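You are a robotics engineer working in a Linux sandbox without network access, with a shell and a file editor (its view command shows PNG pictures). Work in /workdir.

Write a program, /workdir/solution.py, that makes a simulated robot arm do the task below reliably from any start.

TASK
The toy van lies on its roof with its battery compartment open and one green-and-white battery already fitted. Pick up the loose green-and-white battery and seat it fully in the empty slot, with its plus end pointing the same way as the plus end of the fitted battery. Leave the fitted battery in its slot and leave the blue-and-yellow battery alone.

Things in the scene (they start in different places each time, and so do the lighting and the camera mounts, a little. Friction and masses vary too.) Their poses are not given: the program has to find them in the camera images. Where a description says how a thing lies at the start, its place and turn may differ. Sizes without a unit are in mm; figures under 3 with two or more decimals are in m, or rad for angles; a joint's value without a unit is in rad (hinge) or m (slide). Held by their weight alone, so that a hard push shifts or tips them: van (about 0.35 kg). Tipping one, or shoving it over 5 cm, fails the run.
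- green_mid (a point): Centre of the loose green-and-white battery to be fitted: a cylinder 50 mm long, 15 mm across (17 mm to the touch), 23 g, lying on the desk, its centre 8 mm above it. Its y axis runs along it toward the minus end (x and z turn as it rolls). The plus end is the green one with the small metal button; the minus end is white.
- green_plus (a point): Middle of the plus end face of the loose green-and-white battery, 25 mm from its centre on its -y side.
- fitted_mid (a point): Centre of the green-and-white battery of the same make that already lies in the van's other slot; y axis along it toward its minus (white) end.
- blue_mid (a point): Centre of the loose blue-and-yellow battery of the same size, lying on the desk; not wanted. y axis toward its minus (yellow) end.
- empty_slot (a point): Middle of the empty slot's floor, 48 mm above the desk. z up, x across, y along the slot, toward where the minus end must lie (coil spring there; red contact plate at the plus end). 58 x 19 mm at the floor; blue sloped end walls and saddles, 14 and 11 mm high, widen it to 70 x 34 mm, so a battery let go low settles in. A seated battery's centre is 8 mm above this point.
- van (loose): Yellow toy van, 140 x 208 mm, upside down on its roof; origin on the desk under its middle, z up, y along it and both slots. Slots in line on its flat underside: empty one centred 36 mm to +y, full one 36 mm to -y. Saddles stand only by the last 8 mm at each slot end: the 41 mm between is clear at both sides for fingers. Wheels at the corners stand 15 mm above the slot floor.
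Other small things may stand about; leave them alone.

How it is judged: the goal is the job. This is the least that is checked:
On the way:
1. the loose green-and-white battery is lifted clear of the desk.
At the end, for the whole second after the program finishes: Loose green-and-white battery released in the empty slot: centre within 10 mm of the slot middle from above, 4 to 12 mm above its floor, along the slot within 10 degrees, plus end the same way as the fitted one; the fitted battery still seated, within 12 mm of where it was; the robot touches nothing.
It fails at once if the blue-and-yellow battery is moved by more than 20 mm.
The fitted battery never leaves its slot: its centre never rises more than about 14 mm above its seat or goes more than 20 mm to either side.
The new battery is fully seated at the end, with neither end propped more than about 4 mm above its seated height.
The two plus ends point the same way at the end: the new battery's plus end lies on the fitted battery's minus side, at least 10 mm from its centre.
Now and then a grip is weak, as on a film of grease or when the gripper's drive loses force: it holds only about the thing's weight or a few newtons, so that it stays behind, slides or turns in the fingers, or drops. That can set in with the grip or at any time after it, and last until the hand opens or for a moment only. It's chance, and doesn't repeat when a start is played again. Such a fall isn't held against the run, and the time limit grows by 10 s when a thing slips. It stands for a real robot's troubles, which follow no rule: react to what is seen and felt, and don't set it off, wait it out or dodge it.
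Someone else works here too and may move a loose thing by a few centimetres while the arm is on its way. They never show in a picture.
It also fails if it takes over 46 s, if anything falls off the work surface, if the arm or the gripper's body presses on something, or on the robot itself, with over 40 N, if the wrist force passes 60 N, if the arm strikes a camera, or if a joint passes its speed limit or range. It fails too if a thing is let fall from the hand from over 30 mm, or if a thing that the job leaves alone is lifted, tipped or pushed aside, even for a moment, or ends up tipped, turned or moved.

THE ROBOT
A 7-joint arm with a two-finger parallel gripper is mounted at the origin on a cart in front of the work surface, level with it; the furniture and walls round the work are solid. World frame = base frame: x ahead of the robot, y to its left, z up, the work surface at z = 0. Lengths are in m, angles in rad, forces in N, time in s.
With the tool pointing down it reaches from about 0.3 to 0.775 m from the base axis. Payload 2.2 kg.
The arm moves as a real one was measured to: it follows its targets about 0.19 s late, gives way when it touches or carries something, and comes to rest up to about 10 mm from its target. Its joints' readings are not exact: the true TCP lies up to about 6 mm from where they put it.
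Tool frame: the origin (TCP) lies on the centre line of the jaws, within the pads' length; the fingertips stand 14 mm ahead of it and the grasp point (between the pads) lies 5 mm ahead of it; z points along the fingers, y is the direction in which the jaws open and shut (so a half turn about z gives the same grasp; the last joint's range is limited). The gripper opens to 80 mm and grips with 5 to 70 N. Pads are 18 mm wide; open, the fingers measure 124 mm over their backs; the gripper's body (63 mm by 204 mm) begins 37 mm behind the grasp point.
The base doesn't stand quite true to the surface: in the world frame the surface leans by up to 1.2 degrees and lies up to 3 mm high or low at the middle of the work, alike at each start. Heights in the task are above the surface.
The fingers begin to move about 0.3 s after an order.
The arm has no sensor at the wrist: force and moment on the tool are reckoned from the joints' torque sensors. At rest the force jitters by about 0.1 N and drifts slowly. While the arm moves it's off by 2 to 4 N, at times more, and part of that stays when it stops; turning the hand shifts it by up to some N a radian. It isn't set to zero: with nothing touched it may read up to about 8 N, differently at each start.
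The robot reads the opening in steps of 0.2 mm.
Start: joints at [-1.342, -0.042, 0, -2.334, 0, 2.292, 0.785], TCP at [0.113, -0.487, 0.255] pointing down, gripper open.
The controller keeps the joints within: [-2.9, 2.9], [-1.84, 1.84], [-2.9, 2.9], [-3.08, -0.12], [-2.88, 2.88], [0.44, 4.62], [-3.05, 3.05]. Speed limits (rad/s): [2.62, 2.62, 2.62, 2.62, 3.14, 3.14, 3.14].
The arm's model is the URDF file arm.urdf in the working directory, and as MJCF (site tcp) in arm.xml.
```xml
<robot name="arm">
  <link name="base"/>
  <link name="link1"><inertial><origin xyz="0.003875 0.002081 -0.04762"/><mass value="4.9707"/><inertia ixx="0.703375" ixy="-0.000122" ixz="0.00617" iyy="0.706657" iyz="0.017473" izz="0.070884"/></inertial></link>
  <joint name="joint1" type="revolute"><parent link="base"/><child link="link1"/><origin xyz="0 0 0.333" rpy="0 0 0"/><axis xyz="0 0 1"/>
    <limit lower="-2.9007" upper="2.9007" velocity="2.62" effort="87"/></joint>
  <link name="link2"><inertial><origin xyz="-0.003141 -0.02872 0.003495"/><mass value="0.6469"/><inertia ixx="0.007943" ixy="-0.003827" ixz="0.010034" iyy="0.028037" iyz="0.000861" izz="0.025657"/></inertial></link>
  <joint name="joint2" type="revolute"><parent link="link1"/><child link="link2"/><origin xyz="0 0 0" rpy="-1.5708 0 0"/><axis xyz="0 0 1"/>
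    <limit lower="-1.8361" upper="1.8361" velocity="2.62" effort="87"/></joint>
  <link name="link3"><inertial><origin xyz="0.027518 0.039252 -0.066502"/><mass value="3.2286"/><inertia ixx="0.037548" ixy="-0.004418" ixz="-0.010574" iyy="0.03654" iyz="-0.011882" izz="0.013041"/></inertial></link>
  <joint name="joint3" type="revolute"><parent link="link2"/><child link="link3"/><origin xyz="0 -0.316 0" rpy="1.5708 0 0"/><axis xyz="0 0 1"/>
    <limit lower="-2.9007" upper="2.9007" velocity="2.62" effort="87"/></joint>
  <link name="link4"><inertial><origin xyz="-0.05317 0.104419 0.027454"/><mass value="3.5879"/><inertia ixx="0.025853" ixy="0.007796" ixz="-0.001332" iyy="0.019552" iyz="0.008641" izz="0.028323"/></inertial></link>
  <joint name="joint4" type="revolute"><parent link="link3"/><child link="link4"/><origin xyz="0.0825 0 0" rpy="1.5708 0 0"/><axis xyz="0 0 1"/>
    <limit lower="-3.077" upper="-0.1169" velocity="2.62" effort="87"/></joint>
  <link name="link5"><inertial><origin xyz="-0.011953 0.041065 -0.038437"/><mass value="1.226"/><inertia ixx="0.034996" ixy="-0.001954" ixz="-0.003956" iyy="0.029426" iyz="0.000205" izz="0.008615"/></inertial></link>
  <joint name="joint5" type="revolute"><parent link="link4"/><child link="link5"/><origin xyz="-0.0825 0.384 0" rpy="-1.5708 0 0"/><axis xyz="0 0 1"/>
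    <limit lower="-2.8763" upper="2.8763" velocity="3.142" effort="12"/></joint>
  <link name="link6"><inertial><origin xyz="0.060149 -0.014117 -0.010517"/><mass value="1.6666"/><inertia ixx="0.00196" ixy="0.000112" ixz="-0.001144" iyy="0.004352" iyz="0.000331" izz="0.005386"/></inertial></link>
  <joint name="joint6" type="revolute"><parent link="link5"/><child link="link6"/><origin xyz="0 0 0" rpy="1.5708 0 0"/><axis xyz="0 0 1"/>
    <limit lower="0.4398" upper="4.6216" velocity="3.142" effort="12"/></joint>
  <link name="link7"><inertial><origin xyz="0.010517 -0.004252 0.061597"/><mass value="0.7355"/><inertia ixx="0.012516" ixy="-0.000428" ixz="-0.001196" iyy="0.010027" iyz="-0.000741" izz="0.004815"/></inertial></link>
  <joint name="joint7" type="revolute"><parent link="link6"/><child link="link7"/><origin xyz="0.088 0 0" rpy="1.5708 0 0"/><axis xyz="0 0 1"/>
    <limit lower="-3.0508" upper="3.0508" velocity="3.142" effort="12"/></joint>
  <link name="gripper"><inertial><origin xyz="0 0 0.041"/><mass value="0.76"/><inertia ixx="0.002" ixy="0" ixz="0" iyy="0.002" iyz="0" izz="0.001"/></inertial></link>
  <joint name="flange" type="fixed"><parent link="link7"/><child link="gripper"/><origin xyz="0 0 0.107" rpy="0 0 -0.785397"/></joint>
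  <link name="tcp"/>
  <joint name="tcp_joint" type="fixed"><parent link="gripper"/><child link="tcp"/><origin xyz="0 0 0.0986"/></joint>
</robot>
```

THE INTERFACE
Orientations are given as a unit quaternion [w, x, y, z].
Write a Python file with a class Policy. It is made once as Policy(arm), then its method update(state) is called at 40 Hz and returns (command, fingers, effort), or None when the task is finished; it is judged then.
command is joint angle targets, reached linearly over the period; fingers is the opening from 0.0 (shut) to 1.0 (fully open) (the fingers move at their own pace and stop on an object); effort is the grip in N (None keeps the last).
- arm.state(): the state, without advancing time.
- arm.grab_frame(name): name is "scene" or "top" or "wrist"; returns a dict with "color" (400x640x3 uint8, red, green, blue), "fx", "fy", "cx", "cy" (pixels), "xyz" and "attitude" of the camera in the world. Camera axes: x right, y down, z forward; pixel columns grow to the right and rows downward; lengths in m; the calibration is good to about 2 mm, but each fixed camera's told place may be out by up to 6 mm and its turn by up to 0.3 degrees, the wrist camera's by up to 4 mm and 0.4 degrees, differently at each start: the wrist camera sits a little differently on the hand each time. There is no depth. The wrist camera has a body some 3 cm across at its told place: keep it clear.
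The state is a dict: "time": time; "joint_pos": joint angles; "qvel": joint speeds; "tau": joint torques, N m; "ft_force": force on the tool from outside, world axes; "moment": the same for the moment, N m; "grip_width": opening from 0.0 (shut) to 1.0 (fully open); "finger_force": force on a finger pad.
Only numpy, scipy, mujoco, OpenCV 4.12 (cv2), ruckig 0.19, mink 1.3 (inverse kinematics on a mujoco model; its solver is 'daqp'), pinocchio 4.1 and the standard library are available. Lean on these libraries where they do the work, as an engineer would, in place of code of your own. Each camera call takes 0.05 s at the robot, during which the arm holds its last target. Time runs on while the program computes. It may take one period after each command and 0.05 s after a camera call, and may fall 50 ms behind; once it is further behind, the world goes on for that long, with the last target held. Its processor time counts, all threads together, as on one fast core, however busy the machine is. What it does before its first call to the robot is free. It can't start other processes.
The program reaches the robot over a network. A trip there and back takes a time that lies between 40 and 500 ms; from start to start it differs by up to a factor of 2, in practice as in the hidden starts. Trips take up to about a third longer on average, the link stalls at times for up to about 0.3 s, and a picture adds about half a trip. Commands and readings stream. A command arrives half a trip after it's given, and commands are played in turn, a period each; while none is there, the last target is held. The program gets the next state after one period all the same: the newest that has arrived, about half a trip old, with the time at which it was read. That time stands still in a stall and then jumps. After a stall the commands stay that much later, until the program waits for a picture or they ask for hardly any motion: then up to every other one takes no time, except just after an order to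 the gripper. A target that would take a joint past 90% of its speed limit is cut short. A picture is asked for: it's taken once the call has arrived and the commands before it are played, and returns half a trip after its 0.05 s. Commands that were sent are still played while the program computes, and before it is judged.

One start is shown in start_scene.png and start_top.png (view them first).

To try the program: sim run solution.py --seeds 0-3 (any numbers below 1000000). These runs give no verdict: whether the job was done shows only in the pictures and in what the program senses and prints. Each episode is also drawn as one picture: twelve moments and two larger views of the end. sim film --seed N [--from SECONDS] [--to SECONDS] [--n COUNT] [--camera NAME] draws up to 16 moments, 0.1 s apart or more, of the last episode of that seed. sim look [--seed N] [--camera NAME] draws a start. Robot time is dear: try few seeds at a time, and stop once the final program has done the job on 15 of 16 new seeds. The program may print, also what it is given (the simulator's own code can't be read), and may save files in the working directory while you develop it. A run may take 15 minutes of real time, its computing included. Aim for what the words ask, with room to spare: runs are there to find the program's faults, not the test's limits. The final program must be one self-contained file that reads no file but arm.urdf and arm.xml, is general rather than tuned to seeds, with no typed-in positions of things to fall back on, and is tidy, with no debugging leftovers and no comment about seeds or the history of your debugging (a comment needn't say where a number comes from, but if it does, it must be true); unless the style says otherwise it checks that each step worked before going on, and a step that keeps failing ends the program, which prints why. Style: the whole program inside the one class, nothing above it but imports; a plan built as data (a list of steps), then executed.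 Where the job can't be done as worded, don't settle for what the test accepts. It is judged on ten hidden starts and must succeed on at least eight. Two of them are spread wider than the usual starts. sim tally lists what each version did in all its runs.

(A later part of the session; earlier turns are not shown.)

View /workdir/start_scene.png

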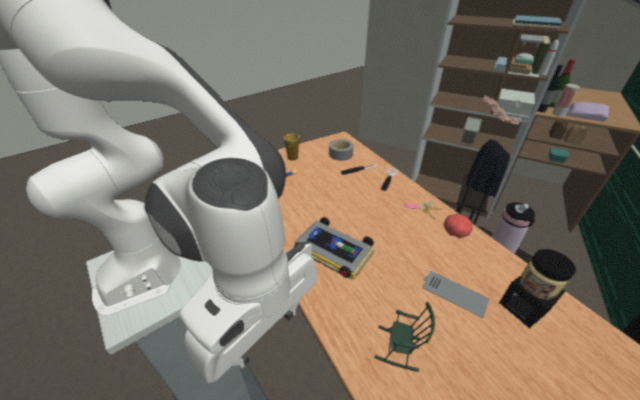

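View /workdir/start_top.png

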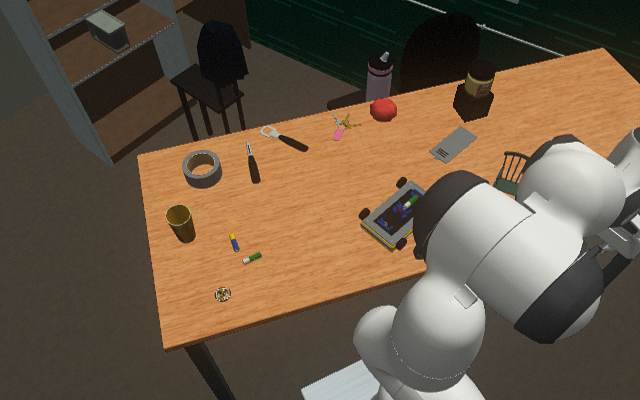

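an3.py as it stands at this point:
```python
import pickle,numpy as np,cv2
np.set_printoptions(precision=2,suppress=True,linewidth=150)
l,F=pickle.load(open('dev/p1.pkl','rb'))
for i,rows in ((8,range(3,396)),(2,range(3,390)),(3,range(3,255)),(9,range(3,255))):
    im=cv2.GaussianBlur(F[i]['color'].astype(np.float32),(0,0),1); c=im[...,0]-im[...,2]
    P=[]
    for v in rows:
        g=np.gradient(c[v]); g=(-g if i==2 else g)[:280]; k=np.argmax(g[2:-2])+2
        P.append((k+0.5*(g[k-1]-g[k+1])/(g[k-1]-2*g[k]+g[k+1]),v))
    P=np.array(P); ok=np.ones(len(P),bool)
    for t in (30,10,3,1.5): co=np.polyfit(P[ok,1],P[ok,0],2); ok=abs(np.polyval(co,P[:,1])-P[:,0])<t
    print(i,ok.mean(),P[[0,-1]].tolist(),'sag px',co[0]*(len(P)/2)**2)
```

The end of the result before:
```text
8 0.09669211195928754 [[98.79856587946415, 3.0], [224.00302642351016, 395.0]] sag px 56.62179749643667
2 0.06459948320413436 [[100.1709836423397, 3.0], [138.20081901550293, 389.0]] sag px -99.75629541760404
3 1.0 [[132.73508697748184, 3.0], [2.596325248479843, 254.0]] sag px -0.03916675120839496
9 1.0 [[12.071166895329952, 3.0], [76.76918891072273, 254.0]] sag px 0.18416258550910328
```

```bash
cd /workdir; cat > solution.py <<'E'
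import cv2
import mink
import mujoco
import numpy as np
import ruckig
from scipy.optimize import least_squares
from scipy.spatial.transform import Rotation


class Policy:
    """Fits the loose green-and-white battery into the toy van's empty slot.

    The pose of a battery or of the slot is [x, y, z, yaw, pitch]: its middle and
    the direction toward its minus end. The hand points down and is commanded as
    [x, y, z, yaw]; its x axis, the wrist camera's side, is kept toward the minus end.
    """

    PERIOD = 0.025
    TRIES = 4

    # Things (m).
    RADIUS, HALF_LENGTH, WHITE_FROM = 0.0075, 0.0245, 0.007
    REST = 0.008                     # a battery's centre above what it lies on
    FLOOR = 0.048                    # the slots' floor above the desk
    SLOT_OFFSET = 0.036              # a slot's middle from the van's
    BAY = (0.032, 0.076)             # half sizes of the dark bay round the slots
    VAN = (0.070, 0.104)             # half sizes of the van

    # Hand.
    STROKE, PICK_GAP, RELEASE_GAP = 0.080, 0.034, 0.028
    GRIP_FORCE, LOOSE_FORCE = 30.0, 5.0
    GRASP_DEPTH = 0.008              # a held battery's centre ahead of the TCP
    STOP_FORCE = 12.0

    # Arm.
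    STICTION = np.array([9, 11, 13, 14, 15, 21, 16]) * 1e-3   # rad a joint stops short
    YAW_REACH = 2.98                 # the last joint's range in use
    SEARCH_HEIGHT, CARRY_HEIGHT, HOVER = 0.24, 0.14, 0.042

    # Colour mixes in which a region is brighter than its surroundings.
    GREEN, WHITE, DARK, NOT_WOOD = (-0.5, 1, -0.5), (0, 0, 1), (-1, 0, 0), (-1, 0, 1)

    def __init__(self, arm):
        self.arm = arm
        self.model = mujoco.MjModel.from_xml_path("arm.xml")
        self.data = mujoco.MjData(self.model)
        self.ik = mink.Configuration(self.model)
        self.hand_task = mink.FrameTask("tcp", "site", 1.0, 0.5, lm_damping=1e-6)
        self.elbow_task = mink.PostureTask(self.model, cost=[0, 0, 0.1, 0, 0, 0, 0])
        self.elbow_task.set_target(np.zeros(7))
        self.van_picture = self.draw_van()

        self.state = arm.state()
        self.joints = np.array(self.state["joint_pos"])
        self.ik.update(self.joints)
        position, axes = self.tcp()
        self.setpoint = np.r_[position, np.arctan2(axes[1, 0], axes[0, 0])]
        self.lead = np.zeros(7)
        self.gap, self.effort = self.STROKE, self.GRIP_FORCE

        self.mount = None            # the wrist camera's told pose on the hand
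        self.mount_shift = None      # its true place less its told place
        self.slot = self.battery = self.in_hand = self.pick_place = None

        # (step, what it does, the step to go back to when it fails)
        plan = [
            ("survey", self.survey, "survey"),
            ("inspect van", self.inspect_van, "survey"),
            ("find battery", self.find_battery, "find battery"),
            ("line up on battery", self.line_up_on_battery, "find battery"),
            ("grasp", self.grasp, "find battery"),
            ("lift", self.lift, "find battery"),
            ("carry", self.carry, "find battery"),
            ("line up on slot", self.line_up_on_slot, "carry"),
            ("seat", self.seat, "carry"),
            ("release", self.release, "release"),
            ("verify", self.verify, "find battery"),
        ]
        self.running = self.execute(plan)

    def update(self, state):
        self.state = state
        try:
            next(self.running)
        except StopIteration:
            return None
        return self.joints + self.lead, self.gap / self.STROKE, self.effort

    def execute(self, plan):
        """Runs the plan. A step yields once a period and returns why it failed, or None."""
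        names = [name for name, _, _ in plan]
        failures = dict.fromkeys(names, 0)
        index = 0
        while index < len(plan):
            name, step, fallback = plan[index]
            problem = yield from step()
            if problem is None:
                index += 1
                continue
            failures[name] += 1
            if failures[name] == self.TRIES:
                print(f"Giving up: '{name}' failed {self.TRIES} times: {problem}.")
                return
            print(f"{self.state['time']:.1f} s: '{name}' failed: {problem}.")
            index = names.index(fallback)
        print(f"Battery seated after {self.state['time']:.1f} s.")

    # ------------------------------------------------------------------ steps

    def survey(self):
        """Finds the van and the loose battery roughly, with the fixed cameras."""
        yield from self.pause(0.1)
        self.look("wrist")
        for camera in ("top", "scene"):
            view = self.look(camera)
            self.slot = self.spot_van(view, np.array([0.55, 0.0]), 0.55, 0.005)
            if self.slot is not None:
                self.battery = self.spot_loose_battery(view)
                return None
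        return "no fixed camera sees the van"

    def inspect_van(self):
        """Measures the van from above and checks which way the fitted battery lies."""
        for _ in range(2):
            yaw = self.slot[3]
            yield from self.travel(self.along(self.slot, -0.05), self.SEARCH_HEIGHT, yaw)
            view = self.look("wrist")
            slot = self.locate_slot(view)
            if slot is not None:
                self.slot = slot
                if self.fitted_is_seated([view]):
                    return None
        return "cannot make out the van with its fitted battery"

    def find_battery(self):
        """Empties the hand and searches until the wrist camera has the loose battery."""
        if self.holding():
            yield from self.put_back()
        self.gap = max(self.gap, self.RELEASE_GAP)
        if self.battery is not None:
            yield from self.view_battery()
            if self.locate_battery(self.look("wrist")):
                return None
        places = [self.setpoint[:2], self.slot[:2]]
        if self.pick_place is not None:
            places.append(self.pick_place[:2])
        for place in places:
            yield from self.travel(place, self.SEARCH_HEIGHT + 0.06, self.slot[3])
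            for camera in ("wrist", "top", "scene"):
                self.battery = self.spot_loose_battery(self.look(camera))
                if self.battery is not None:
                    yield from self.view_battery()
                    if self.locate_battery(self.look("wrist")):
                        return None
        self.battery = None
        return "cannot see the loose battery"

    def line_up_on_battery(self):
        """Hovers with the jaws over the battery until a fresh picture agrees."""
        self.gap, self.effort = self.PICK_GAP, self.GRIP_FORCE
        for _ in range(4):
            aim = self.grasp_target()
            if abs(self.wrap(self.battery[3] - aim[3])) > 0.3:
                return "the battery is turned beyond the wrist's range"
            yield from self.hover_over(aim)
            if not self.locate_battery(self.look("wrist")):
                return "lost sight of the battery"
            if self.close_to(self.grasp_target(), aim, 0.005, 0.1):
                return None
        return "the battery's measured place keeps changing"

    def grasp(self):
        """Lowers the jaws round the battery, checks it is between them and closes."""
        aim = self.grasp_target()
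        yield from self.descend(aim)
        if self.tcp()[0][2] > aim[2] + 0.004:
            return "the hand met something on the way down"
        pose = self.fit_battery([self.look("wrist")], self.battery)
        if pose is None or np.linalg.norm(pose[:2] - self.tcp()[0][:2]) > 0.007:
            return "the battery is not between the jaws"
        self.battery = pose
        if self.pick_place is None or not self.on_van(pose):
            self.pick_place = aim
        yield from self.set_gap(0.0)
        return None if self.holding() else "the jaws did not close on the battery"

    def lift(self):
        """Lifts the battery and checks that it came along and lies well in the jaws."""
        yield from self.move(np.r_[self.setpoint[:2], self.CARRY_HEIGHT, self.setpoint[3]])
        yield from self.pause(0.15)
        return self.check_hold(self.look("wrist"))

    def carry(self):
        """Brings the battery over the van and measures the slot afresh."""
        for height in (self.CARRY_HEIGHT + 0.02, self.SEARCH_HEIGHT):
            if self.holding():
                yield from self.travel(self.along(self.slot, -0.04), height, self.slot[3])
            view = self.look("wrist")
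            problem = self.check_hold(view)
            if problem:
                return problem
            slot = self.locate_slot(view)
            if slot is not None:
                self.slot = slot
                return None
        return "cannot make out the van"

    def line_up_on_slot(self):
        """Hovers with the battery over the slot until a picture of both agrees."""
        for _ in range(4):
            aim = self.seat_target()
            yield from self.hover_over(aim)
            view = self.look("wrist")
            problem = self.check_hold(view)
            if problem:
                return problem
            slot = self.fit_slot([view], self.slot)
            if slot is None:
                return "the van is not where it was"
            self.slot = slot
            if self.close_to(self.seat_target(), aim, 0.004, 0.05):
                return None
        return "the slot's measured place keeps changing"

    def seat(self):
        """Lowers the battery into the slot and checks it is there before letting go."""
        aim = self.seat_target()
        yield from self.descend(aim)
        view = self.look("wrist")
        problem = self.check_hold(view)
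        if problem:
            return problem
        slot = self.fit_slot([view], self.slot)
        if slot is None:
            return "the van is not where it was"
        self.slot = slot
        along, across, up = self.from_seat(self.battery)
        if abs(along) > 0.004 or abs(across) > 0.005 or up > 0.012:
            return "the battery did not go down into the slot"
        return None

    def release(self):
        """Opens the jaws a little and lifts them out."""
        yield from self.set_gap(self.RELEASE_GAP)
        if self.opening() < self.RELEASE_GAP - 0.004:
            return "the jaws did not open"
        yield from self.move(self.setpoint + [0, 0, self.HOVER, 0], speed=0.15)
        return None

    def verify(self):
        """Checks from two viewpoints that both batteries lie in their slots."""
        self.gap = 2 * self.PICK_GAP
        yield from self.settle()
        views = [self.look("wrist")]
        yield from self.travel(self.along(self.slot, -0.07), self.CARRY_HEIGHT, self.slot[3])
        views.append(self.look("wrist"))
        slot = self.fit_slot(views, self.slot)
        if slot is not None:
            self.slot = slot
        pose = self.fit_battery(views, self.slot + [0, 0, self.REST, 0, 0])
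        if pose is None:
            return "no battery is seen in the slot"
        self.battery = pose
        along, across, up = self.from_seat(pose)
        higher_end = up + self.HALF_LENGTH * abs(pose[4] - self.slot[4])
        if (abs(along) > 0.007 or abs(across) > 0.004 or higher_end > 0.003
                or abs(self.wrap(pose[3] - self.slot[3])) > 0.14):
            return "the battery is not fully seated"
        if not self.fitted_is_seated(views[1:]):
            print("The fitted battery could not be confirmed in its slot.")
        return None

    # ----------------------------------------------------------- step helpers

    def view_battery(self):
        height = max(self.CARRY_HEIGHT, self.battery[2] + 0.11)
        yield from self.travel(self.battery[:2], height, self.battery[3])

    def put_back(self):
        """Lays a badly held battery on the desk; a loose grip lets it turn level there."""
        yield from self.travel(self.pick_place[:2], self.CARRY_HEIGHT, self.pick_place[3])
        aim = np.r_[self.pick_place[:3], self.setpoint[3]]
        yield from self.move(aim + [0, 0, self.HOVER, 0])
        self.effort = self.LOOSE_FORCE
        yield from self.settle()
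        yield from self.descend(aim)
        self.effort = self.GRIP_FORCE
        yield from self.set_gap(self.PICK_GAP)
        self.battery = np.r_[aim[:2], self.REST, aim[3], 0.0]

    def check_hold(self, view):
        """Measures the battery in the jaws; returns what is wrong with the hold, or None."""
        if not self.holding():
            self.battery = None
            return "the battery slipped out"
        position, axes = view["hand"]
        yaw, pitch = np.arctan2(axes[1, 0], axes[0, 0]), np.arcsin(axes[2, 0])
        guess = np.r_[position + self.GRASP_DEPTH * axes[:, 2], yaw, pitch]
        pose = self.fit_battery([view], guess, spread=(0.008, 0.008, 0.003, 0.03, 0.2))
        if pose is None or abs(pose[4]) > 0.3:
            return "the battery has turned in the jaws"
        self.battery = pose
        self.in_hand = np.r_[axes.T @ (pose[:3] - position), self.wrap(pose[3] - yaw), pose[4] - pitch]
        if abs(self.in_hand[0]) > 0.008:
            return "the battery has slid along the jaws"
        return None

    def grasp_target(self):
        yaw = self.setpoint[3] + self.wrap(self.battery[3] - self.setpoint[3])
        return np.r_[self.battery[:2], self.battery[2] + self.GRASP_DEPTH,
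                     self.reachable_yaw(self.battery[:2], yaw)]

    def seat_target(self):
        """Where the hand holds the battery's lower end just over the slot's floor."""
        yaw = self.setpoint[3] + self.wrap(self.slot[3] - self.in_hand[3] - self.setpoint[3])
        target = self.slot[:3] - self.hand_axes(yaw) @ self.in_hand[:3]
        target[2] += self.REST + 0.0005 + self.HALF_LENGTH * abs(np.sin(self.in_hand[4]))
        target[2] = max(target[2], self.slot[2] + 0.015)    # fingertips off the floor
        return np.r_[target, yaw]

    def holding(self):
        return self.gap == 0.0 and 0.012 < self.opening() < 0.021

    def opening(self):
        return self.state["grip_width"] * self.STROKE

    def fitted_seat(self):
        return np.r_[self.along(self.slot, -2 * self.SLOT_OFFSET) + [0, 0, self.REST], self.slot[3:]]

    def fitted_is_seated(self, views):
        seat = self.fitted_seat()
        pose = self.fit_battery(views, seat, spread=(0.005, 0.005, 0.003, 0.05, 0.05))
        return pose is not None and np.linalg.norm(pose[:3] - seat[:3]) < 0.009

    def from_seat(self, pose):
        """A battery's offset from its seat in the empty slot: along, across, up."""
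        return self.axes_of(self.slot).T @ (pose[:3] - self.slot[:3]) - [0, 0, self.REST]

    def on_van(self, pose):
        along, across, _ = self.from_seat(pose)
        return abs(along + self.SLOT_OFFSET) < self.VAN[1] and abs(across) < self.VAN[0]

    # ----------------------------------------------------------------- motion

    def move(self, target, speed=0.35, stop=None):
        """Moves in a straight line; ends early, returning True, once stop() holds."""
        request = ruckig.InputParameter(4)
        request.current_position, request.target_position = list(self.setpoint), list(target)
        request.max_velocity = [speed] * 3 + [2.0]
        request.max_acceleration = [1.0] * 3 + [6.0]
        request.max_jerk = [6.0] * 3 + [40.0]
        request.synchronization = ruckig.Synchronization.Phase
        path = ruckig.Trajectory(4)
        ruckig.Ruckig(4).calculate(request, path)
        for tick in range(1, int(path.duration / self.PERIOD) + 2):
            if stop and stop():
                return True
            self.command(np.array(path.at_time(min(tick * self.PERIOD, path.duration))[0]))
            yield
        return False

    def command(self, setpoint):
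        """Solves for the joints; each is led past its stiction in the way it moves."""
        self.hand_task.set_target(mink.SE3.from_rotation_and_translation(
            mink.SO3.from_matrix(self.hand_axes(setpoint[3])), setpoint[:3]))
        for _ in range(2):
            step = mink.solve_ik(self.ik, [self.hand_task, self.elbow_task], 1.0, "daqp", 1e-8)
            self.ik.integrate_inplace(step, 1.0)
        room = np.maximum(self.STICTION, abs(self.lead))
        change = np.clip(10 * (self.ik.q - self.joints), -self.STICTION / 2, self.STICTION / 2)
        self.lead = np.clip(self.lead + change, -room, room)
        self.joints, self.setpoint = self.ik.q, setpoint

    def travel(self, place, height, yaw):
        """Rises clear of the things, goes to a place and comes to rest."""
        if self.setpoint[2] < self.CARRY_HEIGHT - 0.03:
            yield from self.move(np.r_[self.setpoint[:2], self.CARRY_HEIGHT - 0.02, self.setpoint[3]])
        middle = self.middle_yaw(place)
        yaw = self.reachable_yaw(place, middle + self.wrap(yaw - middle))
        self.lead = np.clip(self.lead, -self.STICTION, self.STICTION)
        yield from self.move(np.r_[place[:2], height, yaw])
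        yield from self.settle()

    def hover_over(self, target):
        yield from self.move(target + [0, 0, self.HOVER, 0], speed=0.2)
        yield from self.trim(0.002)

    def descend(self, target):
        """Lowers the hand gently; where it meets something it stops pressing."""
        unloaded = self.state["ft_force"][2]

        def pressing():
            return self.state["ft_force"][2] - unloaded > self.STOP_FORCE

        yield from self.move(target + [0, 0, 0.008, 0], speed=0.06, stop=pressing)
        yield from self.move(target, speed=0.02, stop=pressing)
        yield from self.settle(stop=pressing)
        if pressing():
            yield from self.move(np.r_[target[:2], self.tcp()[0][2], target[3]])
            yield from self.settle()
        else:
            yield from self.trim(0.002)

    def trim(self, tolerance):
        """Nudges the joints that stuck off their targets until the hand is on its own."""
        yield from self.settle()
        for _ in range(2):
            if np.linalg.norm(self.tcp()[0] - self.setpoint[:3]) < tolerance:
                return
            error = self.joints - self.state["joint_pos"]
            way = np.sign(error)
            push = np.clip(way * (self.lead + error), self.STICTION, 1.6 * self.STICTION)
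            self.lead = np.where(abs(error) > 0.001, way * push, self.lead)
            yield from self.pause(0.1)
            yield from self.settle()

    def settle(self, stop=None):
        """Waits until the arm has followed its commands and stands still."""
        start = self.state["time"]
        while not (stop and stop()):
            yield
            waited = self.state["time"] - start
            behind = abs(self.joints + self.lead - self.state["joint_pos"]) > 2 * self.STICTION
            moving = np.max(abs(self.state["qvel"])) > 0.015
            if waited > 1.2 or (waited > 0.35 and not moving and not behind.any()):
                return

    def set_gap(self, gap):
        """Orders an opening and waits until the fingers have moved and stopped."""
        self.gap = gap
        start = changed = self.state["time"]
        first = last = self.opening()
        while self.state["time"] - start < 1.6:
            yield
            if abs(self.opening() - last) > 0.0003:
                changed, last = self.state["time"], self.opening()
            if abs(last - first) > 0.003 and self.state["time"] - changed > 0.15:
                return

    def pause(self, seconds):
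        for _ in range(round(seconds / self.PERIOD)):
            yield

    def tcp(self):
        self.data.qpos[:] = self.state["joint_pos"]
        mujoco.mj_kinematics(self.model, self.data)
        site = self.data.site("tcp")
        return site.xpos.copy(), site.xmat.reshape(3, 3).copy()

    @staticmethod
    def middle_yaw(place):
        """The hand's yaw over a place with the last joint in the middle of its range."""
        return np.arctan2(place[1], place[0]) + np.pi / 4

    def reachable_yaw(self, place, yaw):
        middle = self.middle_yaw(place)
        return np.clip(yaw, middle - self.YAW_REACH, middle + self.YAW_REACH)

    # -------------------------------------------------------- finding things

    def look(self, camera):
        """Takes a picture; a wrist view also carries the hand's pose at that moment."""
        frame = self.arm.grab_frame(camera)
        view = {
            "image": cv2.GaussianBlur(frame["color"].astype(np.float32), (0, 0), 0.6),
            "lens": np.array([[frame["fx"], 0, frame["cx"]], [0, frame["fy"], frame["cy"]], [0, 0, 1]]),
            "eye": np.array(frame["xyz"]),
            "axes": Rotation.from_quat(frame["attitude"], scalar_first=True).as_matrix(),
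        }
        if camera == "wrist":
            if self.mount is None:
                position, axes = self.tcp()
                self.mount = axes.T @ (view["eye"] - position), axes.T @ view["axes"]
            axes = view["axes"] @ self.mount[1].T
            view["hand"] = view["eye"] - axes @ self.mount[0], axes
            if self.mount_shift is None:
                self.mount_shift = self.fit_mount_shift(view)
            if self.mount_shift is not None:
                view["eye"] = view["eye"] + axes @ self.mount_shift
        return view

    def draw_van(self):
        """The van's underside at 1 mm a pixel, the empty slot to the right."""
        picture = np.full((100, 190, 3), 135, np.float32)
        blue, red = (25, 80, 190), (150, 25, 35)
        for (start, end, half_width), colour in (
                ((-76, 76, 32), (45, 42, 45)), ((-71, -57, 18), blue), ((-15, 15, 18), blue),
                ((57, 71, 18), blue), ((-57, -15, 7), (45, 42, 45)), ((7, 15, 7), (45, 42, 45)),
                ((57, 65, 7), (100, 100, 100)), ((3, 7, 7), red), ((-68, -61, 7), red),
                ((-61, -29, 7), (35, 115, 40)), ((-29, -11, 7), (210, 205, 195))):
            picture[50 - half_width:50 + half_width, 95 + start:95 + end] = colour
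        return picture

    def spot_van(self, view, centre, reach, cell):
        """Matches the van's picture to the view laid flat; gives the slot's rough pose."""
        pattern = cv2.resize(self.van_picture, None, fx=0.001 / cell, fy=0.001 / cell,
                             interpolation=cv2.INTER_AREA)
        size = int(2 * reach / cell)
        best, slot = 0.45, None
        for yaw in np.arange(0, 2 * np.pi, np.pi / 18):
            axes = self.axes_of([0, 0, 0, yaw, 0])
            corner = np.r_[centre, self.FLOOR + 0.004] - reach * (axes[:, 0] + axes[:, 1])
            grid = np.c_[cell * axes[:, :2], corner - view["eye"]]
            flat = cv2.warpPerspective(view["image"], view["lens"] @ view["axes"].T @ grid, (size, size),
                                       flags=cv2.INTER_LINEAR | cv2.WARP_INVERSE_MAP)
            _, score, _, at = cv2.minMaxLoc(cv2.matchTemplate(flat, pattern, cv2.TM_CCOEFF_NORMED))
            if score > best:
                middle = (np.array(at) + (np.array(pattern.shape[1::-1]) - 1) / 2) * cell
                place = corner + axes[:, :2] @ (middle + [self.SLOT_OFFSET, 0])
                best, slot = score, np.r_[place[:2], self.FLOOR, yaw, 0.0]
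        if slot is not None and reach > 0.2:
            return self.spot_van(view, self.along(slot, -self.SLOT_OFFSET)[:2], 0.125, 0.0025)
        return slot

    def locate_slot(self, view):
        rough = self.spot_van(view, self.along(self.slot, -self.SLOT_OFFSET)[:2], 0.18, 0.004)
        return None if rough is None else self.fit_slot([view], rough)

    def spot_batteries(self, view, height):
        """Rough poses, best first, of green patches with a white end, taken at a height."""
        red, green, blue = cv2.split(view["image"])
        is_green = ((green > 1.25 * red + 5) & (green > 1.4 * blue + 5)).astype(np.uint8)
        is_green = cv2.morphologyEx(is_green, cv2.MORPH_CLOSE, np.ones((3, 3), np.uint8))
        whiteness = 2 * np.minimum(np.minimum(red, green), blue) - np.maximum(np.maximum(red, green), blue)
        _, labels, stats, centres = cv2.connectedComponentsWithStats(is_green)
        yaws = np.arange(0, 2 * np.pi, np.pi / 36)
        ways = np.c_[np.cos(yaws), np.sin(yaws), 0 * yaws]
        found = []
        for label in np.flatnonzero(stats[1:, cv2.CC_STAT_AREA] > 15) + 1:
            ray = view["axes"] @ np.linalg.solve(view["lens"], np.r_[centres[label], 1])
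            depth = (height - view["eye"][2]) / ray[2]
            middle = view["eye"] + depth * ray
            area = stats[label, cv2.CC_STAT_AREA] * (depth / view["lens"][0, 0]) ** 2
            if depth < 0 or not 1.2e-4 < area < 1.2e-3 or not 0.25 < np.hypot(*middle[:2]) < 0.8:
                continue

            def mean_along(image, start, end):
                points = middle + ways[:, None] * np.linspace(start, end, 7)[:, None]
                return self.sample(image, self.project(view, points)).mean(axis=1)

            white = mean_along(whiteness, 0.019, 0.030) / np.median(green[labels == label])
            score = np.minimum(white, 1.5) * mean_along(is_green.astype(np.float32), -0.014, 0.014)
            if score.max() > 0.45:
                way = np.maximum(score - 0.8 * score.max(), 0) @ ways
                pose = np.r_[middle, np.arctan2(way[1], way[0]), 0.0]
                pose[:3] = self.along(pose, (self.HALF_LENGTH - self.WHITE_FROM) / 2)
                found.append((score.max(), pose))
        return [pose for _, pose in sorted(found, key=lambda item: -item[0])]

    def loose_candidates(self, view):
        """Rough poses, on the desk or on the van, of batteries other than the fitted one."""
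        on_desk = [pose for pose in self.spot_batteries(view, self.REST)]
        on_top = [pose for pose in self.spot_batteries(view, self.FLOOR + self.REST) if self.on_van(pose)]
        fitted = self.fitted_seat()[:3] - view["eye"]
        fitted /= np.linalg.norm(fitted)
        return [pose for pose in on_top + on_desk
                if np.linalg.norm(np.cross(pose[:3] - view["eye"], fitted)) > 0.014]

    def spot_loose_battery(self, view):
        return next(iter(self.loose_candidates(view)), None)

    def locate_battery(self, view):
        """Updates the loose battery's pose from a wrist view; False if it isn't seen."""
        for guess in self.loose_candidates(view):
            spread = (0.01, 0.01, 0.008, 0.2, 0.2 if guess[2] > self.FLOOR else 0.02)
            pose = self.fit_battery([view], guess, spread)
            if pose is not None and abs(pose[2] - guess[2]) < 0.022:
                self.battery = pose
                return True
        return False

    # ------------------------------------------------------ measuring things

    def fit_battery(self, views, guess, spread=(0.01, 0.01, 0.006, 0.2, 0.1)):
        def outline(pose, view):
            axis = self.axes_of(pose)[:, 0]
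            side = np.cross(axis, view["eye"] - pose[:3])
            limb = np.arccos(min(self.RADIUS / np.linalg.norm(side), 1.0))
            side /= np.linalg.norm(side)
            front = np.cross(side, axis)

            def barrel(lengths, angles, count):
                length, angle = (np.linspace(*ends, count)[:, None] for ends in (lengths, angles))
                return pose[:3] + length * axis + self.RADIUS * (np.cos(angle) * front + np.sin(angle) * side)

            end, joint = self.HALF_LENGTH, self.WHITE_FROM
            lines = [(barrel((joint, joint), (0.9, -0.9), 10), self.GREEN),
                     (barrel((-end, -end), (-0.9, 0.9), 10), self.GREEN),
                     (barrel((end, end), (0.9, -0.9), 10), self.WHITE)]
            for low, high, count, colour in ((-end, joint, 12, self.GREEN), (joint, end, 8, self.WHITE)):
                low, high = low + 0.002, high - 0.002
                lines += [(barrel((low, high), (limb, limb), count), colour),
                          (barrel((high, low), (-limb, -limb), count), colour)]
            return lines

        pose, support = self.fit_edges(views, outline, guess, spread, 0.007)
        return pose if np.mean(support) > 0.5 and min(support[0], max(support[1:3])) > 0.4 else None

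    def fit_slot(self, views, guess):
        def outline(pose, _):
            wide, long = self.BAY
            corners = np.array([[long, -wide, 0], [long, wide, 0], [-long, wide, 0], [-long, -wide, 0]])
            corners = pose[:3] + (corners - [self.SLOT_OFFSET, 0, 0]) @ self.axes_of(pose).T
            return [(np.linspace(corners[i], corners[(i + 1) % 4], count)[1:-1], self.DARK)
                    for i, count in enumerate((20, 40, 20, 40))]

        pose, support = self.fit_edges(views, outline, guess, (0.01, 0.01, 0.006, 0.1, 0.015), 0.009)
        return pose if support[0] > 0.5 and min(support[1], support[3]) > 0.2 else None

    def fit_mount_shift(self, view):
        """Finds how far the wrist camera is off its told place from the fingertips' outline."""
        position, axes = view["hand"]
        half_gap = self.opening() / 2
        edges = (((8.2, 12.5, 13.7), (8.2, 2.0, 13.7)),      # mm, in the tool frame: tip,
                 ((8.2, 14.0, 1.5), (8.2, 14.0, 12.0)),      # back,
                 ((-8.2, 1.5, -1.5), (-8.2, 7.0, -1.5)))     # the pad's far upper edge

        def outline(shift, _):
            lines = []
            for side in (1, -1):
                for ends in edges:
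                    points = (np.linspace(*ends, 8) / 1000 + [0, half_gap, 0]) * [1, side, 1]
                    lines.append((position + (points[::side] - shift) @ axes.T, self.NOT_WOOD))
            return lines

        shift, support = self.fit_edges([view], outline, np.zeros(3), np.full(3, 0.004), 0.006)
        return shift if min(support) > 0.6 and np.linalg.norm(shift) < 0.007 else None

    def fit_edges(self, views, outline, guess, spread, reach):
        """Fits a model's outline to the edges in the views.

        outline(parameters, view) gives (points, colour mix) for each line, running
        anticlockwise round its region as the camera sees it. Returns the parameters
        and, for each line, the share of its points that lie on an edge.
        """
        def pixels(parameters):
            return np.vstack([self.project(view, np.vstack([line for line, _ in outline(parameters, view)]))
                              for view in views])

        parameters = np.array(guess, float)
        for share in (1.0, 0.5, 0.25, 0.12):
            searches = [self.search_edge(view, line, colour, share * reach)
                        for view in views for line, colour in outline(parameters, view)]
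            edges, normals, seen = (np.concatenate(part) for part in zip(*searches))

            def misses(trial):
                return np.sum((pixels(trial) - edges) * normals, axis=1)

            parameters = least_squares(
                lambda trial: np.r_[misses(trial)[seen], (trial - guess) / spread], parameters,
                x_scale=spread, loss="soft_l1" if share > 0.3 else "cauchy", f_scale=0.7, max_nfev=6).x
        on_edge = seen & (abs(misses(parameters)) < 1.2)
        lines = np.split(on_edge, np.cumsum([len(search[0]) for search in searches])[:-1])
        return parameters, np.reshape([line.mean() for line in lines], (len(views), -1)).mean(axis=0)

    def search_edge(self, view, line, colour, reach):
        """Seeks the steepest fall of a colour mix outward across each point of a line."""
        pixels = self.project(view, line)
        tangents = np.gradient(pixels, axis=0)
        normals = tangents[:, ::-1] * [-1, 1] / (np.linalg.norm(tangents, axis=1)[:, None] + 1e-9)
        span = int(reach * view["lens"][0, 0] / np.linalg.norm(line[0] - view["eye"])) + 3
        steps = np.arange(-span, span + 1)
        profiles = self.sample(view["image"], pixels[:, None] + normals[:, None] * steps[:, None]) @ colour
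        fall = -np.gradient(profiles, axis=1)
        peak = np.argmax(fall[:, 1:-1], axis=1) + 1
        before, top, after = (fall[np.arange(len(line)), peak + k] for k in (-1, 0, 1))
        offset = steps[peak] + np.clip(0.5 * (after - before) / (2 * top - before - after + 1e-6), -1, 1)
        edges = pixels + normals * offset[:, None]
        inside = np.all((edges > 2) & (edges < np.array(view["image"].shape[1::-1]) - 3), axis=1)
        return edges, normals, inside & (top > 4) & (top >= before) & (top >= after)

    # --------------------------------------------------------------- geometry

    @staticmethod
    def project(view, points):
        rays = (points - view["eye"]) @ view["axes"] @ view["lens"].T
        return rays[..., :2] / np.maximum(rays[..., 2:], 1e-3)

    @staticmethod
    def sample(image, pixels):
        return cv2.remap(image, pixels.astype(np.float32), None, cv2.INTER_LINEAR,
                         borderMode=cv2.BORDER_REPLICATE)

    @staticmethod
    def axes_of(pose):
        """Columns: along a pose toward its minus end, across it, up."""
        (cos_yaw, cos_pitch), (sin_yaw, sin_pitch) = np.cos(pose[3:5]), np.sin(pose[3:5])
        return np.array([[cos_yaw * cos_pitch, -sin_yaw, -cos_yaw * sin_pitch],
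                         [sin_yaw * cos_pitch, cos_yaw, -sin_yaw * sin_pitch],
                         [sin_pitch, 0.0, cos_pitch]])

    def hand_axes(self, yaw):
        return self.axes_of([0, 0, 0, yaw, 0]) * [1, -1, -1]

    def along(self, pose, distance):
        return pose[:3] + distance * self.axes_of(pose)[:, 0]

    def close_to(self, one, other, distance, angle):
        return np.linalg.norm(one[:3] - other[:3]) < distance and abs(self.wrap(one[3] - other[3])) < angle

    @staticmethod
    def wrap(angle):
        return (angle + np.pi) % (2 * np.pi) - np.pi
E
cat > off.py <<'E'
import pickle,numpy as np,cv2,time,importlib,solution
cv2.setNumThreads(1)
np.set_printoptions(precision=4,suppress=True,linewidth=170)
class Arm:
    def __init__(s,st): s.st=st
    def state(s): return s.st
    def grab_frame(s,n): return s.f
class P(solution.Policy):
    verbose=True
    def fit_edges(s,views,outline,*a):
        t=time.time(); p,sup=super().fit_edges(views,outline,*a); s.last=(views,outline,p)
        if s.verbose: print('   fit',outline.__qualname__.split('.')[1],p,sup.round(2),round(time.time()-t,3))
        return p,sup
    def see(s,f):
        s.arm.f=f; s.state=f['st']; return s.look(f['name'])
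    def draw(s,k=0,z=4,pad=25):
        views,outline,p=s.last; v=views[k]
        px=np.vstack([s.project(v,l) for l,_ in outline(p,v)])
        im=cv2.resize(v['image'][...,::-1].astype(np.uint8),None,fx=z,fy=z,interpolation=cv2.INTER_CUBIC)
        for u in px: cv2.circle(im,tuple(np.round((u+.5)*z-.5).astype(int)),1,(255,0,255),-1)
        lo=np.clip(px.min(0)-pad,0,None).astype(int)*z; hi=(px.max(0)+pad).astype(int)*z
        return im[lo[1]:hi[1],lo[0]:hi[0]]
def sheet(ims,name,w=1800):
    rows=[[]]
    for i in ims:
        if sum(j.shape[1] for j in rows[-1])+i.shape[1]>w: rows.append([])
        rows[-1].append(i)
    out=[]
    for r in rows:
        if not r: continue
        h=max(i.shape[0] for i in r); a=np.hstack([np.pad(i,((0,h-i.shape[0]),(0,0),(0,0))) for i in r]); out.append(np.pad(a,((0,0),(0,w-a.shape[1]),(0,0))))
    cv2.imwrite(name,np.vstack(out))
E
cat > t1.py <<'E'
from off import *
l,F=pickle.load(open('dev/p1.pkl','rb'))
p=P(Arm(F[0]['st']))
for f in F[:2]:
    v=p.see(f); t=time.time(); p.slot=p.spot_van(v,np.array([.55,0]),.55,.005); print(p.slot,time.time()-t,p.spot_loose_battery(v))
for f in F[2:15]:
    p.mount_shift=None; p.see(f)
p.mount_shift=None;p.see(F[10]); ims=[p.draw(z=3)]
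V=[p.see(f) for f in F[3:8]]
for v in V:
    t=time.time(); s=p.locate_slot(v); print(s,time.time()-t); ims.append(p.draw(z=2))
    if s is not None: p.slot=s; print(p.fitted_is_seated([v]))
print(p.fit_slot(V,p.slot))
V=[p.see(f) for f in F[8:13]]
for v in V:
    t=time.time(); print(p.locate_battery(v),time.time()-t); ims.append(p.draw())
print(p.fit_battery(V[:4],p.battery))
sheet(ims,'m.png')
E
python3 t1.py
```

View /workdir/m.png

```text
[ 0.5399 -0.1851  0.048   2.0944  0.    ] 0.263293981552124 [0.5147 0.0072 0.008  1.4475 0.    ]
[ 0.5468 -0.1869  0.048   2.0944  0.    ] 0.2561962604522705 None
   fit fit_mount_shift [-0.0023  0.0056  0.0058] [0.38 1.   0.38 0.   1.   0.38] 0.021
   fit fit_mount_shift [0.0009 0.0025 0.0026] [1.   0.62 0.   1.   1.   0.  ] 0.016
   fit fit_mount_shift [0.001  0.0025 0.0026] [1.  1.  0.5 1.  1.  1. ] 0.016
   fit fit_mount_shift [0.001  0.0025 0.0027] [1. 1. 1. 1. 1. 1.] 0.015
   fit fit_mount_shift [0.0011 0.0025 0.0025] [1. 1. 1. 1. 1. 1.] 0.016
   fit fit_mount_shift [0.0011 0.0025 0.0025] [1. 1. 1. 1. 1. 1.] 0.015
   fit fit_mount_shift [0.0009 0.0025 0.0027] [1. 1. 1. 1. 1. 1.] 0.014
   fit fit_mount_shift [0.001  0.0025 0.0026] [1. 1. 1. 1. 1. 1.] 0.016
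   fit fit_mount_shift [0.001  0.0025 0.0026] [1. 1. 1. 1. 1. 1.] 0.015
   fit fit_mount_shift [0.0009 0.0025 0.0026] [1. 1. 1. 1. 1. 1.] 0.016
   fit fit_mount_shift [0.0011 0.0025 0.0025] [1. 1. 1. 1. 1. 1.] 0.015
   fit fit_mount_shift [0.0009 0.0026 0.0027] [0.75 1.   1.   1.   1.   1.  ] 0.015
   fit fit_mount_shift [0.0004 0.0029 0.0031] [0.12 1.   1.   1.   1.   1.  ] 0.016
   fit fit_mount_shift [0.001  0.0025 0.0026] [1. 1. 1. 1. 1. 1.] 0.015
   fit fit_slot [ 0.5511 -0.1964  0.049   2.1351  0.0008] [1.   1.   0.39 1.  ] 0.015
[ 0.5511 -0.1964  0.049   2.1351  0.0008] 0.07002496719360352
   fit fit_battery [ 0.5942 -0.2622  0.0469  2.1318 -0.0582] [1. 1. 1. 1. 1. 1. 1.] 0.033
False
   fit fit_slot [ 0.5505 -0.1953  0.0495  2.1358  0.0019] [1.   1.   0.61 1.  ] 0.013
[ 0.5505 -0.1953  0.0495  2.1358  0.0019] 0.06958866119384766
   fit fit_battery [ 0.595  -0.2628  0.0473  2.1337 -0.0641] [1. 1. 1. 1. 1. 1. 1.] 0.033
False
   fit fit_slot [ 0.5502 -0.1948  0.0498  2.1355 -0.0034] [1.   1.   0.39 1.  ] 0.016
[ 0.5502 -0.1948  0.0498  2.1355 -0.0034] 0.07233023643493652
   fit fit_battery [ 0.5938 -0.2611  0.0511  2.1316 -0.0427] [1.   1.   1.   1.   0.67 1.   1.  ] 0.032
False
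None 0.057820796966552734
None 0.055989980697631836
   fit fit_slot [ 0.5502 -0.1947  0.0497  2.1348 -0.0062] [0.73 0.88 0.28 0.88] 0.053
[ 0.5502 -0.1947  0.0497  2.1348 -0.0062]
   fit fit_battery [ 0.526  -0.0112 -0.0152  1.4868 -0.2604] [1.   1.   1.   1.   0.92 0.88 0.88] 0.027
False 0.03568124771118164
   fit fit_battery [ 0.5272 -0.0144 -0.015   1.471  -0.296 ] [0.9  1.   0.9  1.   1.   1.   0.88] 0.032
False 0.03883719444274902
   fit fit_battery [ 0.5272 -0.0144 -0.0099  1.4749 -0.2038] [1.  1.  0.9 1.  1.  1.  1. ] 0.03
True 0.0369110107421875
   fit fit_battery [ 0.5262 -0.011  -0.0033  1.493  -0.1102] [0.9  1.   1.   1.   0.75 1.   0.38] 0.026
True 0.032247304916381836
   fit fit_battery [ 0.5267 -0.0129 -0.0053  1.4822 -0.1427] [0.9  1.   0.9  1.   0.92 1.   0.5 ] 0.032
True 0.03807210922241211
   fit fit_battery [ 0.5237 -0.0026  0.0057  1.5235  0.0003] [0.75 0.82 0.98 1.   0.02 1.   0.  ] 0.135
[ 0.5237 -0.0026  0.0057  1.5235  0.0003]
```

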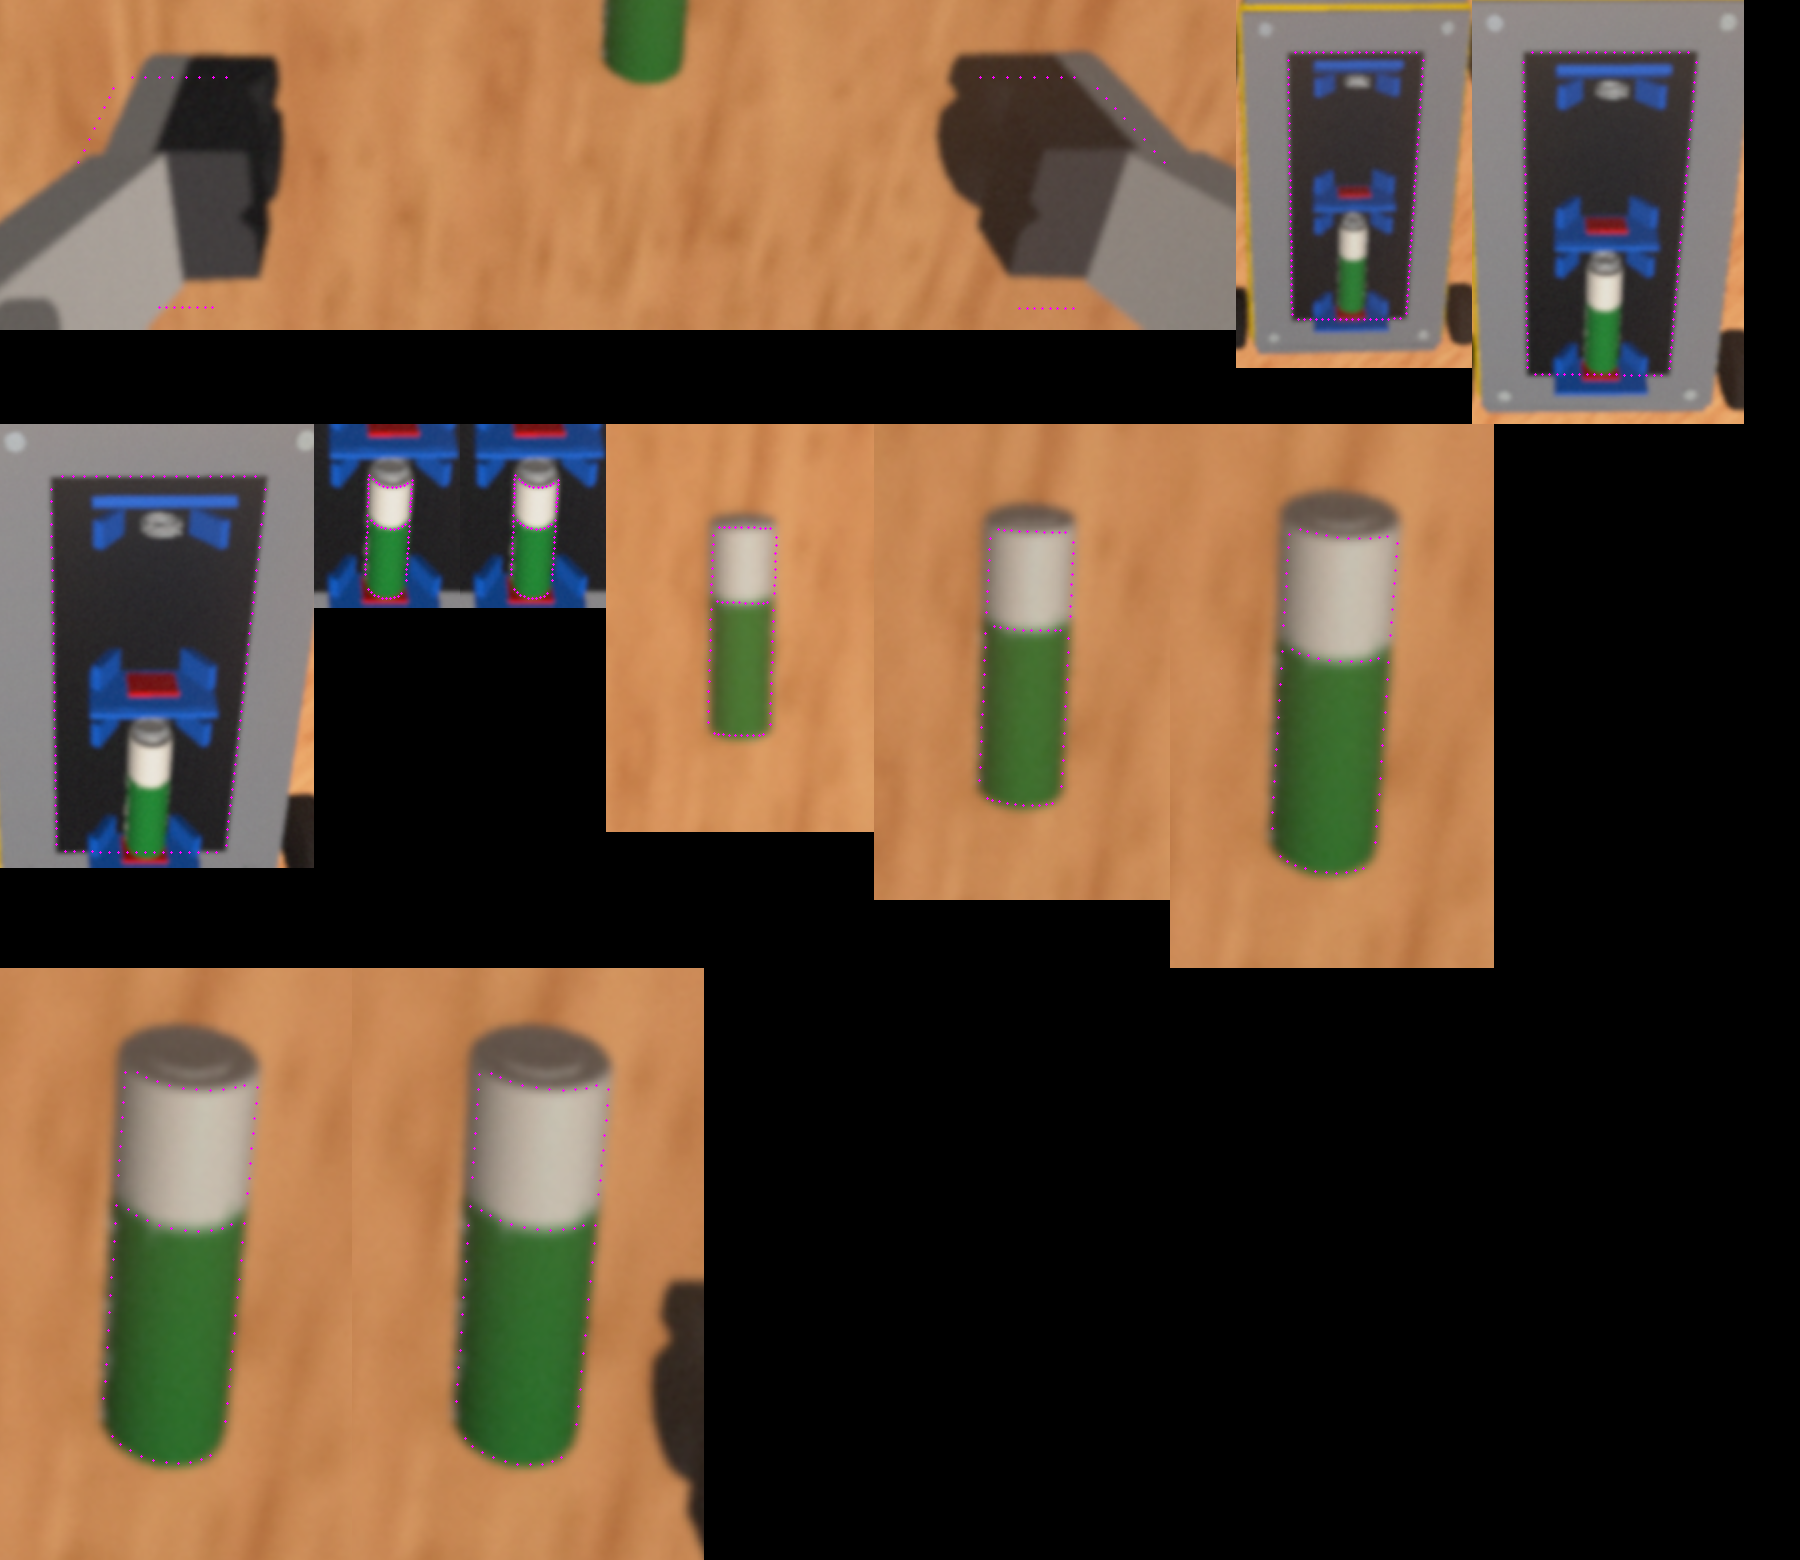

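```bash
cd /workdir; python3 - <<'E'
s=open('solution.py').read()
a=s.index("    def fit_battery("); b=s.index("    def fit_slot(")
s=s[:a]+'''    def fit_battery(self, views, guess, spread):
        """Fits the label's outline. Shading narrows it, so each colour's radius is left free."""
        def outline(parameters, view):
            centre, axis = parameters[:3], self.axes_of(parameters)[:, 0]
            side = np.cross(axis, view["eye"] - centre)
            limb = np.arccos(min(self.RADIUS / np.linalg.norm(side), 1.0))
            side /= np.linalg.norm(side)
            front = np.cross(side, axis)

            def barrel(lengths, angles, count, radius=self.RADIUS):
                share = np.arange(count)[:, None] / (count - 1)
                length, angle = (first + share * (last - first) for first, last in (lengths, angles))
                return centre + length * axis + radius * (np.cos(angle) * front + np.sin(angle) * side)

            plus, joint, minus = self.LABEL
            lines = [(barrel((joint, joint), (0.8, -0.8), 12), self.GREEN),
                     (barrel((plus, plus), (-0.8, 0.8), 12), self.GREEN),
                     (barrel((minus, minus), (0.8, -0.8), 12), self.WHITE)]
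            for low, high, radius, colour in ((plus, joint, parameters[5], self.GREEN),
                                              (joint, minus, parameters[6], self.WHITE)):
                low, high = low + 0.002, high - 0.002
                lines += [(barrel((low, high), (limb, limb), 10, radius), colour),
                          (barrel((high, low), (-limb, -limb), 10, radius), colour)]
            return lines

        fit, support = self.fit_edges(views, outline, np.r_[guess, 0.007, 0.007],
                                      np.r_[spread, 0.0005, 0.0005], 0.007)
        return fit[:5] if np.mean(support) > 0.5 and min(support[0], max(support[1:3])) > 0.4 else None

'''+s[b:]
s=s.replace('''            parameters = least_squares(
                lambda trial: np.r_[misses(trial)[seen], (trial - guess) / spread], parameters,
                x_scale=spread, loss="soft_l1" if share > 0.3 else "cauchy", f_scale=0.7, max_nfev=6).x
''','''            def residuals(trial):
                knee = max(3 * share, 0.6)      # pixels; stray edges beyond it count for little
                return np.r_[knee * np.arcsinh(misses(trial)[seen] / knee), (trial - guess) / spread]

            parameters = least_squares(residuals, parameters, x_scale=spread, max_nfev=6).x
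''')
s=s.replace("    RADIUS, HALF_LENGTH, WHITE_FROM = 0.0075, 0.0245, 0.007\n","    RADIUS, HALF_LENGTH = 0.0075, 0.025\n    LABEL = (-0.024, 0.007, 0.024)   # along a battery: green begins, white begins, white ends\n")
s=s.replace("(self.HALF_LENGTH - self.WHITE_FROM) / 2","-np.mean(self.LABEL[:2])")
open('solution.py','w').write(s)
E
cat > t2.py <<'E'
from off import *
l,F=pickle.load(open('dev/p1.pkl','rb'))
p=P(Arm(F[0]['st'])); p.verbose=False
p.see(F[2]);p.see(F[10])
V=[p.see(f) for f in F[3:6]]; B=[p.see(f) for f in F[8:12]]
p.slot=np.array([ 0.5505,-0.1953,0.0495,2.1358,0.0019])
def arcs(v,pose):
    # axial place of each arc given the axis
    q=p.fit_battery([v],pose,(0.01,0.01,1e-5,0.1,1e-4)); _,o,par=p.last
    out=[]
    for k in (1,0,2):
        line,c=o(par,v)[k]; e,n,seen=p.search_edge(v,line,c,0.003); ax=p.axes_of(q)[:,0]
        px=p.project(v,line); d=p.project(v,line+0.001*ax)-px
        out.append(np.median((((e-px)*n).sum(1)/(d*n).sum(1))[seen]))
    return q,np.array(out)+1000*np.array(p.LABEL),par[5:]*1000
for v in V:
    p.slot=p.fit_slot([v],p.slot); s=p.fitted_seat(); q,o,r=arcs(v,s); print(p.from_seat(q)*1000,o,np.diff(o),r)
for z in (0.004,0.007,0.010):
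  for v in B:
    q,o,r=arcs(v,np.array([0.5237,-0.0026,z,1.5235,0])); print(q,o,np.diff(o),r)
E
python3 t2.py
```

```text
[-68.7227  -0.324    0.1747] [-23.4322   7.013   23.2059] [30.4452 16.1929] [6.7863 7.0055]
[-67.4863   0.1194   0.4278] [-21.7301   7.2532  22.8484] [28.9833 15.5952] [6.7004 7.004 ]
[-70.4241  -0.4219   0.0443] [-23.7792   7.072   23.7229] [30.8512 16.6509] [6.8268 7.187 ]
[ 0.5249 -0.0029  0.004   1.5181 -0.    ] [-24.7894   7.2078  24.1239] [31.9972 16.9161] [6.4976 6.4663]
[ 0.5247 -0.0029  0.004   1.5211 -0.    ] [-25.2296   7.2455  24.005 ] [32.4751 16.7595] [6.7156 6.6038]
[ 0.5247 -0.0034  0.004   1.5192 -0.    ] [-25.6516   7.1396  23.9654] [32.7911 16.8259] [6.8799 6.7252]
[ 0.5247 -0.0038  0.004   1.5207 -0.    ] [-26.096    7.0073  24.0382] [33.1033 17.031 ] [6.9651 6.8496]
[ 0.5246 -0.002   0.007   1.5188 -0.    ] [-24.3203   7.2602  23.9726] [31.5805 16.7124] [6.4375 6.4041]
[ 0.5243 -0.0017  0.007   1.5212 -0.    ] [-24.5265   7.4205  23.9276] [31.947 16.507] [6.6109 6.5117]
[ 0.5241 -0.0017  0.007   1.5197 -0.    ] [-24.691    7.4375  23.8895] [32.1285 16.452 ] [6.7502 6.6035]
[ 0.524  -0.0018  0.007   1.5201 -0.    ] [-24.8855   7.3706  23.9367] [32.2561 16.5661] [6.7945 6.6893]
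[ 0.5244 -0.001   0.01    1.5189  0.    ] [-24.0103   7.2579  23.7578] [31.2681 16.5   ] [6.3753 6.3521]
[ 0.5239 -0.0002  0.01    1.5214  0.    ] [-24.0583   7.4027  23.572 ] [31.461  16.1692] [6.5151 6.4093]
[0.5235 0.0003 0.01   1.5198 0.    ] [-24.0462   7.3828  23.4154] [31.429  16.0326] [6.6029 6.4668]
[0.5233 0.0006 0.01   1.5205 0.    ] [-24.0551   7.3214  23.436 ] [31.3765 16.1146] [6.6308 6.5364]
```

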